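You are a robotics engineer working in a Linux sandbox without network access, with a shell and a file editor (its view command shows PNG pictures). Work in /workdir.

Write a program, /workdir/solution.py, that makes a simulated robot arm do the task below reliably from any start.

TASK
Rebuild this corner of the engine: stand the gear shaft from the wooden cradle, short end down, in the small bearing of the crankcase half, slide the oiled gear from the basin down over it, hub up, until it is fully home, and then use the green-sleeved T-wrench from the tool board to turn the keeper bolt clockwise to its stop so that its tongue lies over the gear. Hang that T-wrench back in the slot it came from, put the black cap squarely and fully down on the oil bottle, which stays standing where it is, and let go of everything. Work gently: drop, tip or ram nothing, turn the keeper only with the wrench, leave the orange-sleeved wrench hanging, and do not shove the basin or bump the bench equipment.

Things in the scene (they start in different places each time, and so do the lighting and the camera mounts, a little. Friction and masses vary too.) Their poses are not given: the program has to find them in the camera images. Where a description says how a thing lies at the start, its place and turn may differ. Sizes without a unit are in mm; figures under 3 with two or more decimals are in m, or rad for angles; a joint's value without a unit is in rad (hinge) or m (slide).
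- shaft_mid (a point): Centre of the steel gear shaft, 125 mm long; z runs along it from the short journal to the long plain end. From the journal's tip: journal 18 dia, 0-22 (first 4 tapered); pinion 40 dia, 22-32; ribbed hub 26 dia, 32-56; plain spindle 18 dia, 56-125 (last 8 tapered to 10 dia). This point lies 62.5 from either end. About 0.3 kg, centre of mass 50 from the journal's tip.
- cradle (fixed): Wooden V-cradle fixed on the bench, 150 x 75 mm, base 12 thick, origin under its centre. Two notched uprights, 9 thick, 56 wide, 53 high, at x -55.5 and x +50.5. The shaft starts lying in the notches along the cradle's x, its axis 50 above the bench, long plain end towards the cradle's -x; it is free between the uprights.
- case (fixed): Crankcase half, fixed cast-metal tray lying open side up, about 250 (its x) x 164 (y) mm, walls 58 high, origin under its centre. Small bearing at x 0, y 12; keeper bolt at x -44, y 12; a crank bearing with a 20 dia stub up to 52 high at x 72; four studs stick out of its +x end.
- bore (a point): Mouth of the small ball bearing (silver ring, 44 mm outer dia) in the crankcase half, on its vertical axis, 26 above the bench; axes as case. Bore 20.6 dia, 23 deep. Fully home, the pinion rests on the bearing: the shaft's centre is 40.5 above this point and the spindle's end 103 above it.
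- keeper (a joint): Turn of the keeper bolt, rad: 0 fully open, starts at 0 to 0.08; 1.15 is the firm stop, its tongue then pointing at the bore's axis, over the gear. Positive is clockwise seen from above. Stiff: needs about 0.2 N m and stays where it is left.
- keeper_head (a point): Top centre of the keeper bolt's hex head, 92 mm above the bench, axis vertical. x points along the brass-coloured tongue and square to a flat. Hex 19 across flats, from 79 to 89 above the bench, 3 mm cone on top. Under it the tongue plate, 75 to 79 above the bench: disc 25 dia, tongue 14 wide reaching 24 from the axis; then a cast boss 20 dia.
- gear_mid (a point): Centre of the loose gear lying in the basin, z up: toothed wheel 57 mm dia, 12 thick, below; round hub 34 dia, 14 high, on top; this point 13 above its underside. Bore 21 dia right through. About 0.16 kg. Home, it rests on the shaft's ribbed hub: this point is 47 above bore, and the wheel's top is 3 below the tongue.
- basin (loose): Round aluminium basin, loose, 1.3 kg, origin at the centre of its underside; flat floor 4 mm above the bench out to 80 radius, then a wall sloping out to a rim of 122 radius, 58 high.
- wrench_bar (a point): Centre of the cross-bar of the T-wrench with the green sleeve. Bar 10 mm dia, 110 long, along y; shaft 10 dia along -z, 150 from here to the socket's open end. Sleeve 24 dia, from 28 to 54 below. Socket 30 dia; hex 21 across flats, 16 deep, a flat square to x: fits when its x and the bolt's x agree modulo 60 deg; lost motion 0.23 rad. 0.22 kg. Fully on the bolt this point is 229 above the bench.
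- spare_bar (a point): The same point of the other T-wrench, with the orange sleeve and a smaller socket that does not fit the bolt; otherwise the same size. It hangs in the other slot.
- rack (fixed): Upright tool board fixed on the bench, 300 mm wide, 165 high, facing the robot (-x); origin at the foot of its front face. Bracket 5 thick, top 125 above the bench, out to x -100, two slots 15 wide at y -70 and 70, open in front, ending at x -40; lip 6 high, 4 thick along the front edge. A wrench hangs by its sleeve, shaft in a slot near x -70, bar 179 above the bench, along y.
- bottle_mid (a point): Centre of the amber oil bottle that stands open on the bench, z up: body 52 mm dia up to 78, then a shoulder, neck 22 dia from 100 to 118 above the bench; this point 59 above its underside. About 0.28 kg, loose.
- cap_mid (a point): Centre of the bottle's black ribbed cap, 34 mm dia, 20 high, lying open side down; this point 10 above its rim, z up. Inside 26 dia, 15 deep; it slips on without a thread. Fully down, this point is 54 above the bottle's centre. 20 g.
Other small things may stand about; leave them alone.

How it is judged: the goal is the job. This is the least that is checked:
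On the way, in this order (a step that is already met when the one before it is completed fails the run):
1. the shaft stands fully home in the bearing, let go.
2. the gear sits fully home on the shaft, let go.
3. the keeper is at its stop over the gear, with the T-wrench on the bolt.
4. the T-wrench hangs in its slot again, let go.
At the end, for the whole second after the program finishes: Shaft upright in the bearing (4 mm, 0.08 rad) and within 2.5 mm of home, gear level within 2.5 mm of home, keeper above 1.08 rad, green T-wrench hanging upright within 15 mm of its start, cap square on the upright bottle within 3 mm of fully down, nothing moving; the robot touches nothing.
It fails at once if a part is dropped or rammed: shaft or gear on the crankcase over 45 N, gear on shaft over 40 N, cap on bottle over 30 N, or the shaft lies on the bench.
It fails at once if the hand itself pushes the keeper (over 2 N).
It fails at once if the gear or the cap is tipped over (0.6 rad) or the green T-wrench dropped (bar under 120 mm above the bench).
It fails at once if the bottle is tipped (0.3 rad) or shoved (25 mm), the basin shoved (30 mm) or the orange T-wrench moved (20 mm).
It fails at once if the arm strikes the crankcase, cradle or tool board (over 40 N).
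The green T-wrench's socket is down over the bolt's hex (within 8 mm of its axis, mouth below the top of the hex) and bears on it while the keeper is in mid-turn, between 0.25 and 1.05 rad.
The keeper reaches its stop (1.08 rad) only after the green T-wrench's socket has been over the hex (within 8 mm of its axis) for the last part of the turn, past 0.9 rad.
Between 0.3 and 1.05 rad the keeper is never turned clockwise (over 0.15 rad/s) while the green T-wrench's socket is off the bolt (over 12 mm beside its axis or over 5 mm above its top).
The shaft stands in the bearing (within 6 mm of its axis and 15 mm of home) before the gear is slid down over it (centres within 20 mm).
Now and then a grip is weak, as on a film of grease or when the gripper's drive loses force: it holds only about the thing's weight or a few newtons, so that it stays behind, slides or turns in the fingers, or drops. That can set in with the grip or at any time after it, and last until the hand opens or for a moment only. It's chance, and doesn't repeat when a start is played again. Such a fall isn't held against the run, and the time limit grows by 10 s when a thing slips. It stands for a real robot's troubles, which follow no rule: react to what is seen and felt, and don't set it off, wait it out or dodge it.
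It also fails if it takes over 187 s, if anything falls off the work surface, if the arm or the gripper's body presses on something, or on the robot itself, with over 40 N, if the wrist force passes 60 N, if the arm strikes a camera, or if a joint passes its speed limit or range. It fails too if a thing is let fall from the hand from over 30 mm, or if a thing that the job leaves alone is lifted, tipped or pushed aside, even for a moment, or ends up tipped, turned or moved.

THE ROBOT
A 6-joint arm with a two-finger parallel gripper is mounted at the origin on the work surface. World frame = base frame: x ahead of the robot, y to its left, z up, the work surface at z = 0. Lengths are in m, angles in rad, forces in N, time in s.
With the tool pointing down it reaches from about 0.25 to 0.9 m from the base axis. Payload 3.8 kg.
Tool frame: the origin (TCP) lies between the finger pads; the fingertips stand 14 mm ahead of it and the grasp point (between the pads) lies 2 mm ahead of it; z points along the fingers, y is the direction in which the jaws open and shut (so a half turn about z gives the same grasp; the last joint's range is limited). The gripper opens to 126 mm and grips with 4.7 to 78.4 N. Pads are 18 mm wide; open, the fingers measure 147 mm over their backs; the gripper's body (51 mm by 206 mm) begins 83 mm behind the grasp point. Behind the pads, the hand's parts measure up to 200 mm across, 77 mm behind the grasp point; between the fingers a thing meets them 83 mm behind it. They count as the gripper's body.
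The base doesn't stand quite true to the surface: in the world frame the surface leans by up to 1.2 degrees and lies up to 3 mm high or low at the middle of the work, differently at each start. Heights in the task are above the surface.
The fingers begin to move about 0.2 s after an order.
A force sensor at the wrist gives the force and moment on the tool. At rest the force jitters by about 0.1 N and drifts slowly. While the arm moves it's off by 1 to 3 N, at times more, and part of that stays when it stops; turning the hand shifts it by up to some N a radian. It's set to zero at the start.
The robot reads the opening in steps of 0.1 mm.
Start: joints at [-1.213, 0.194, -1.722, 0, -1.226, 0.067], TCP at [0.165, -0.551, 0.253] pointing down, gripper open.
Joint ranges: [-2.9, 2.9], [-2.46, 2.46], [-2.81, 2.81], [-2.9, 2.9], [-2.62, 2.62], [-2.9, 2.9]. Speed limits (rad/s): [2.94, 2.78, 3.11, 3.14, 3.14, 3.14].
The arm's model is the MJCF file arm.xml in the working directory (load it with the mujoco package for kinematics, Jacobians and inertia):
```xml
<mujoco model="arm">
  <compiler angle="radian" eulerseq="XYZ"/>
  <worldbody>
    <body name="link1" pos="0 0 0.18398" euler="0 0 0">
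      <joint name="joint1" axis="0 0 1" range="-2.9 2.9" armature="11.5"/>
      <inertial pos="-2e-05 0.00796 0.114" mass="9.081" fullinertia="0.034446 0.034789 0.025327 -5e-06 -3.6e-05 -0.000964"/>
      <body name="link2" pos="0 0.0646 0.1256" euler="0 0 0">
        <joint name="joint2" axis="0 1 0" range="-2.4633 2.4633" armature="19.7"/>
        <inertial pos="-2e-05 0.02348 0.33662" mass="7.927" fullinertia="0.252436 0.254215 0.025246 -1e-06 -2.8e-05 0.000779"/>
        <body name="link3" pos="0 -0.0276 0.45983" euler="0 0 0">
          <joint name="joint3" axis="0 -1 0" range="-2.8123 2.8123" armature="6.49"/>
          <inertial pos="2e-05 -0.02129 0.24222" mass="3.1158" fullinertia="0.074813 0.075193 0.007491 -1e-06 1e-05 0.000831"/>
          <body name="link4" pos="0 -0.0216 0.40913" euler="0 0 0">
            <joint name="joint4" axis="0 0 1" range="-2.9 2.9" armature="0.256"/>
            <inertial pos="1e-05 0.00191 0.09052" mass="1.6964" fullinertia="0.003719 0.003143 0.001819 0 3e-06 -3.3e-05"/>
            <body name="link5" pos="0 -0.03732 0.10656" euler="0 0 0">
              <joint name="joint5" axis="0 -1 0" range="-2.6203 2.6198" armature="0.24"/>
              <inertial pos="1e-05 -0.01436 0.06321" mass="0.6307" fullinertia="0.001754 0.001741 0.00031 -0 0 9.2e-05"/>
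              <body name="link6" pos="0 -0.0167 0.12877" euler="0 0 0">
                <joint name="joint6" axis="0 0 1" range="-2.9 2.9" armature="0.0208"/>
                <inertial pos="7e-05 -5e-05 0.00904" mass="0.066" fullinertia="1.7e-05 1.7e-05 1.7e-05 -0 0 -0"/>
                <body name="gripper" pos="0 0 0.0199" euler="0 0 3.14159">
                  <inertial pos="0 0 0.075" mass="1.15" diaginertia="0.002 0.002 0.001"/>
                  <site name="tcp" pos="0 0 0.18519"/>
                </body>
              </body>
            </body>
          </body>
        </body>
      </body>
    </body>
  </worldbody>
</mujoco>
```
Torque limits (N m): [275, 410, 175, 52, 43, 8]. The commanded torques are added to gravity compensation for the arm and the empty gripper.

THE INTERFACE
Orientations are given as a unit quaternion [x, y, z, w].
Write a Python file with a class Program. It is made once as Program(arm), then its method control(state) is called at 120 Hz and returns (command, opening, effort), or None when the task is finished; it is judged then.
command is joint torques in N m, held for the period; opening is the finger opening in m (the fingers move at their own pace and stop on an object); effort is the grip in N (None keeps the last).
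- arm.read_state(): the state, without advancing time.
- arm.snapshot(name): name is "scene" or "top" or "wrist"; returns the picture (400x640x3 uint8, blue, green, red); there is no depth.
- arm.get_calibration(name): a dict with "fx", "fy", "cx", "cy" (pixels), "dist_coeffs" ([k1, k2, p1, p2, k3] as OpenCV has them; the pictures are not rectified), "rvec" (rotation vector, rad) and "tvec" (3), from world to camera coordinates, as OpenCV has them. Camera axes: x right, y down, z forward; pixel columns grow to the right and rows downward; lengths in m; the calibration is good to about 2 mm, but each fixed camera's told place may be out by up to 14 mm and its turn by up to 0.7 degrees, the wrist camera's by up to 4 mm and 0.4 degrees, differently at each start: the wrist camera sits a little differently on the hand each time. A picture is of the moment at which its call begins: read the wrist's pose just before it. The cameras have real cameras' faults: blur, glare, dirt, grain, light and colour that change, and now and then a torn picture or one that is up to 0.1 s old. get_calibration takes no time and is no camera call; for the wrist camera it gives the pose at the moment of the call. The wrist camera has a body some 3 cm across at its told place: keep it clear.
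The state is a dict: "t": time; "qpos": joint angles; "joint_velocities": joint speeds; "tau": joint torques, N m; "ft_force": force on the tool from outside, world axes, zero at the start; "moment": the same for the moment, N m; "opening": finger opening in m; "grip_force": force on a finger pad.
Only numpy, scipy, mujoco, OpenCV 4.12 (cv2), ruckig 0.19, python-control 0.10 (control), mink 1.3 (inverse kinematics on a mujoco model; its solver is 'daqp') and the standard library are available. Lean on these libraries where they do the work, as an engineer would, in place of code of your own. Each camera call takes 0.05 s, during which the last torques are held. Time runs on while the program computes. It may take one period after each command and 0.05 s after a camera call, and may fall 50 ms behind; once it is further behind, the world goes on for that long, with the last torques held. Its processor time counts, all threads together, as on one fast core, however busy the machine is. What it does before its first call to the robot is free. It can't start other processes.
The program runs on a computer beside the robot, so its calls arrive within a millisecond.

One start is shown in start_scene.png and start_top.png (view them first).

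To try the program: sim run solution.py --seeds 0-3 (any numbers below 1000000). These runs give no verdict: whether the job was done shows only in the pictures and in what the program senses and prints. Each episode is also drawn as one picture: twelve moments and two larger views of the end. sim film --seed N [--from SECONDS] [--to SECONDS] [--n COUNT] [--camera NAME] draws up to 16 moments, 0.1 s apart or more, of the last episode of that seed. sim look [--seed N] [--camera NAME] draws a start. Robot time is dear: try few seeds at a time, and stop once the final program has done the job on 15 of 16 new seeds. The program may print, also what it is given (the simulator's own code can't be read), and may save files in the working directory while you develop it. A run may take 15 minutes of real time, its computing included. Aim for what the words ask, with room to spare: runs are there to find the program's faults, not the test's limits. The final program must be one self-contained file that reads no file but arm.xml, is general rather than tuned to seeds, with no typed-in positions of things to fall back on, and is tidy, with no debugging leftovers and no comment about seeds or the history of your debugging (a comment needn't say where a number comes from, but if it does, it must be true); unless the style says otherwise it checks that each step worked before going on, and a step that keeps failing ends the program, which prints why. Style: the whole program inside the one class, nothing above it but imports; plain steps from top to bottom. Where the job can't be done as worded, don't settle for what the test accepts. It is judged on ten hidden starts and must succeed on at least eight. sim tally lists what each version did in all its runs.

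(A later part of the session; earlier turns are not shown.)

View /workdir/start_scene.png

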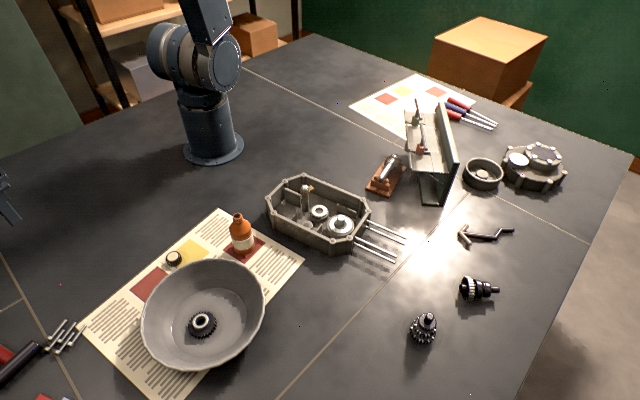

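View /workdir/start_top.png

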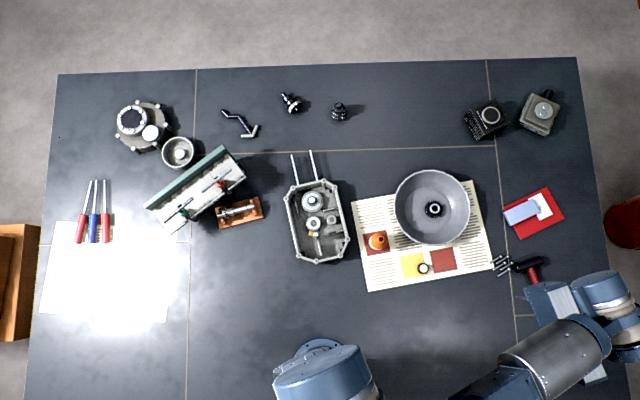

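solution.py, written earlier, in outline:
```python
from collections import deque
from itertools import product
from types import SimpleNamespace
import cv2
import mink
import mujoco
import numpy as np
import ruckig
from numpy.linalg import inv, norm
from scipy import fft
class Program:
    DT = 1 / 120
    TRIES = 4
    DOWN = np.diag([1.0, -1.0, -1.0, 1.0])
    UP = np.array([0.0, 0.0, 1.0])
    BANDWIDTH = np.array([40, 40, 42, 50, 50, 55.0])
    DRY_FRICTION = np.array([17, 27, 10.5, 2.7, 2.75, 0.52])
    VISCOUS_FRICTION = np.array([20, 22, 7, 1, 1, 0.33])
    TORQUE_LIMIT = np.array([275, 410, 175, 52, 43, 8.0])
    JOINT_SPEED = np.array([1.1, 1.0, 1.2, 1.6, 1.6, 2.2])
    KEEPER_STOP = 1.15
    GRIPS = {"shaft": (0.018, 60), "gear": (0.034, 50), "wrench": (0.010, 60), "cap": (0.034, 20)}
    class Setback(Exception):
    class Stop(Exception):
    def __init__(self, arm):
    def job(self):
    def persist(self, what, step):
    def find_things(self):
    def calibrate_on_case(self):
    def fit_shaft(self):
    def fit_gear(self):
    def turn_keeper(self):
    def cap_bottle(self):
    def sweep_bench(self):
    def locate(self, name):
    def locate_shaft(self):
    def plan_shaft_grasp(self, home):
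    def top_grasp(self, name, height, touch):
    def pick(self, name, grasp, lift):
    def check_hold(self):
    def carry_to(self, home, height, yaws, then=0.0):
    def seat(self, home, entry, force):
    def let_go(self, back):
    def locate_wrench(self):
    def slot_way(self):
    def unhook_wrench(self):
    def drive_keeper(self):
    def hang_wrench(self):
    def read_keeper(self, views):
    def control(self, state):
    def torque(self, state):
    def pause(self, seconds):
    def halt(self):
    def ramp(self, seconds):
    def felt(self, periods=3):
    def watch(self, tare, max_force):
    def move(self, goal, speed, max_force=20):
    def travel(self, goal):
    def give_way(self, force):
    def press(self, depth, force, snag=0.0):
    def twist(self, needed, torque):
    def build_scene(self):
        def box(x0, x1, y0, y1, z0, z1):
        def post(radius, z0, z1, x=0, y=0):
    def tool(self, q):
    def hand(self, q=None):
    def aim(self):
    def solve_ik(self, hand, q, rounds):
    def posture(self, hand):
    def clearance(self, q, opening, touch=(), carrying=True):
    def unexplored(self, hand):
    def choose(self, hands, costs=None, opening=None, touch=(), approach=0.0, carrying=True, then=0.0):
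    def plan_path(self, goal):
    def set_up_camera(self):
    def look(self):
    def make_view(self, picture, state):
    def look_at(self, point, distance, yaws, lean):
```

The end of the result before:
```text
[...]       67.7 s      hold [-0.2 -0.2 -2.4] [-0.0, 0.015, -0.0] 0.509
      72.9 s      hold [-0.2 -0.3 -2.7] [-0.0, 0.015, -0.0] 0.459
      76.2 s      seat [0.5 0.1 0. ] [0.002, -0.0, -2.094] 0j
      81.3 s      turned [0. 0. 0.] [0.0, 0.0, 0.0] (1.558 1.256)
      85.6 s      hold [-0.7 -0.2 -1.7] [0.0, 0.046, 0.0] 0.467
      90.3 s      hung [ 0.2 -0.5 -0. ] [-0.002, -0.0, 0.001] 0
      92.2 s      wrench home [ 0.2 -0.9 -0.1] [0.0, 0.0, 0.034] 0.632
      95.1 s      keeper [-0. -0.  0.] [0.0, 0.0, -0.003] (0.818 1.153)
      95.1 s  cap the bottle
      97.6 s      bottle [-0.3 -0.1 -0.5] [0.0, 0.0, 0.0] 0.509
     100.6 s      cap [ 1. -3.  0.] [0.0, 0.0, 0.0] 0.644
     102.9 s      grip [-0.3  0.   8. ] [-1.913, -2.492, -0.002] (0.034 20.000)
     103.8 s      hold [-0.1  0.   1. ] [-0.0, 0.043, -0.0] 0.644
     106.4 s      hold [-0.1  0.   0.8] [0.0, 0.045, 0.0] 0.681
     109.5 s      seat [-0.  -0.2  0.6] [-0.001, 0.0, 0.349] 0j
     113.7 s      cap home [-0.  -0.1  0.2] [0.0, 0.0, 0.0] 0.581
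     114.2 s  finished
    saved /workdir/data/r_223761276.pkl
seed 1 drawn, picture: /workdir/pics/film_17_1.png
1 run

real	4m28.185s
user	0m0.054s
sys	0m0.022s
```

View /workdir/pics/film_17_1.png

```bash
cd /workdir; cat > dev/tools.py <<'E'
import sys,glob,pickle,numpy as np,cv2,importlib,matplotlib.pyplot as plt
sys.path.insert(0,'/workdir')
from solution import Program
from numpy.linalg import inv,norm
np.set_printoptions(precision=3,suppress=True,linewidth=200,legacy='1.25')
def load(k=None):
    f=sorted(glob.glob('/workdir/data/r_*%s*'%(k or '')))[-1];D=pickle.load(open(f,'rb'));p=Program(None)
    p.lens,p.mount,p.cal=D['lens'],D['mount'],D['cal'];p.things=D['things']
    p.rectify=cv2.initUndistortRectifyMap(p.lens,D['rect']['dist_coeffs'],None,p.lens,(640,400),cv2.CV_32FC1)
    V=[p.make_view(x['pic'],x['state']) for x in D['pics']];p.state=D['pics'][0]['state'];p.survey=V[:5]
    return p,D,V
def draw(p,view,things,sc=2,crop=None):
    I=cv2.resize((np.clip(view.image**2,0,1)*255)*np.where(view.free[...,None]>0,1,.8),None,fx=sc,fy=sc,interpolation=cv2.INTER_CUBIC).clip(0,255).astype(np.uint8)
    for o,T in things:
        o=p.outlines[o] if isinstance(o,str) else o
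        for q in p.visible(o,view,inv(p.camera(view))@T)[1]: cv2.circle(I,tuple(np.round(((q+.5)*sc-.5)*16).astype(int)),11,(0,255,0),-1,cv2.LINE_AA,4)
    if crop:
        c=p.project(inv(p.camera(view)),things[0][1][None,:3,3])[0]*sc
        return cv2.getRectSubPix(I,(crop,crop),tuple(map(float,c)))
    return I[:320*sc]
def sheet(ims,n,f='m.png'):
    ims=list(ims);ims+=[0*ims[0]]*(-len(ims)%n);cv2.imwrite('/workdir/'+f,np.vstack([np.hstack(ims[i:i+n]) for i in range(0,len(ims),n)]))
def plot(D,a=0,b=999,f='w.png'):
    L=D['log'];L=L[(L[:,0]>a)&(L[:,0]<b)];t=L[:,0];fig,ax=plt.subplots(4,1,figsize=(18,11),sharex=True)
    ax[0].plot(t,L[:,13:16]);ax[1].plot(t,L[:,16:19]);ax[2].plot(t,L[:,19]*1e3,t,L[:,20]);ax[3].plot(t,(L[:,1:7]-L[:,7:13]-np.gradient(L[:,1:7],axis=0))*1e3);ax[3].set_ylim(-4,4)
    for x in ax:x.grid()
    plt.tight_layout();plt.savefig('/workdir/'+f,dpi=85)
def fits(p,D,V,a=0,b=999,f='m.png'):
    best={}
    for t,n,idx,s,r,sc,cal in D['fits']:
        k=(t,n)
        if a<t<b and (k not in best or sc>best[k][2]): best[k]=(idx,r,sc,cal)
    ims=[]
    for (t,n),(idx,r,sc,cal) in best.items():
        for i in idx[:2]:
            I=draw(p,V[i],[(n,r)],2,380);cv2.putText(I,'%.1f %s %.2f'%(t,n,sc),(5,15),0,.5,(0,255,255));ims.append(I)
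    sheet(ims,6,f)
E
python -c "
import sys;sys.path.insert(0,'dev')
from tools import *
p,D,V=load();plot(D,20);fits(p,D,V,17)"
```

View /workdir/m.png

View /workdir/w.png

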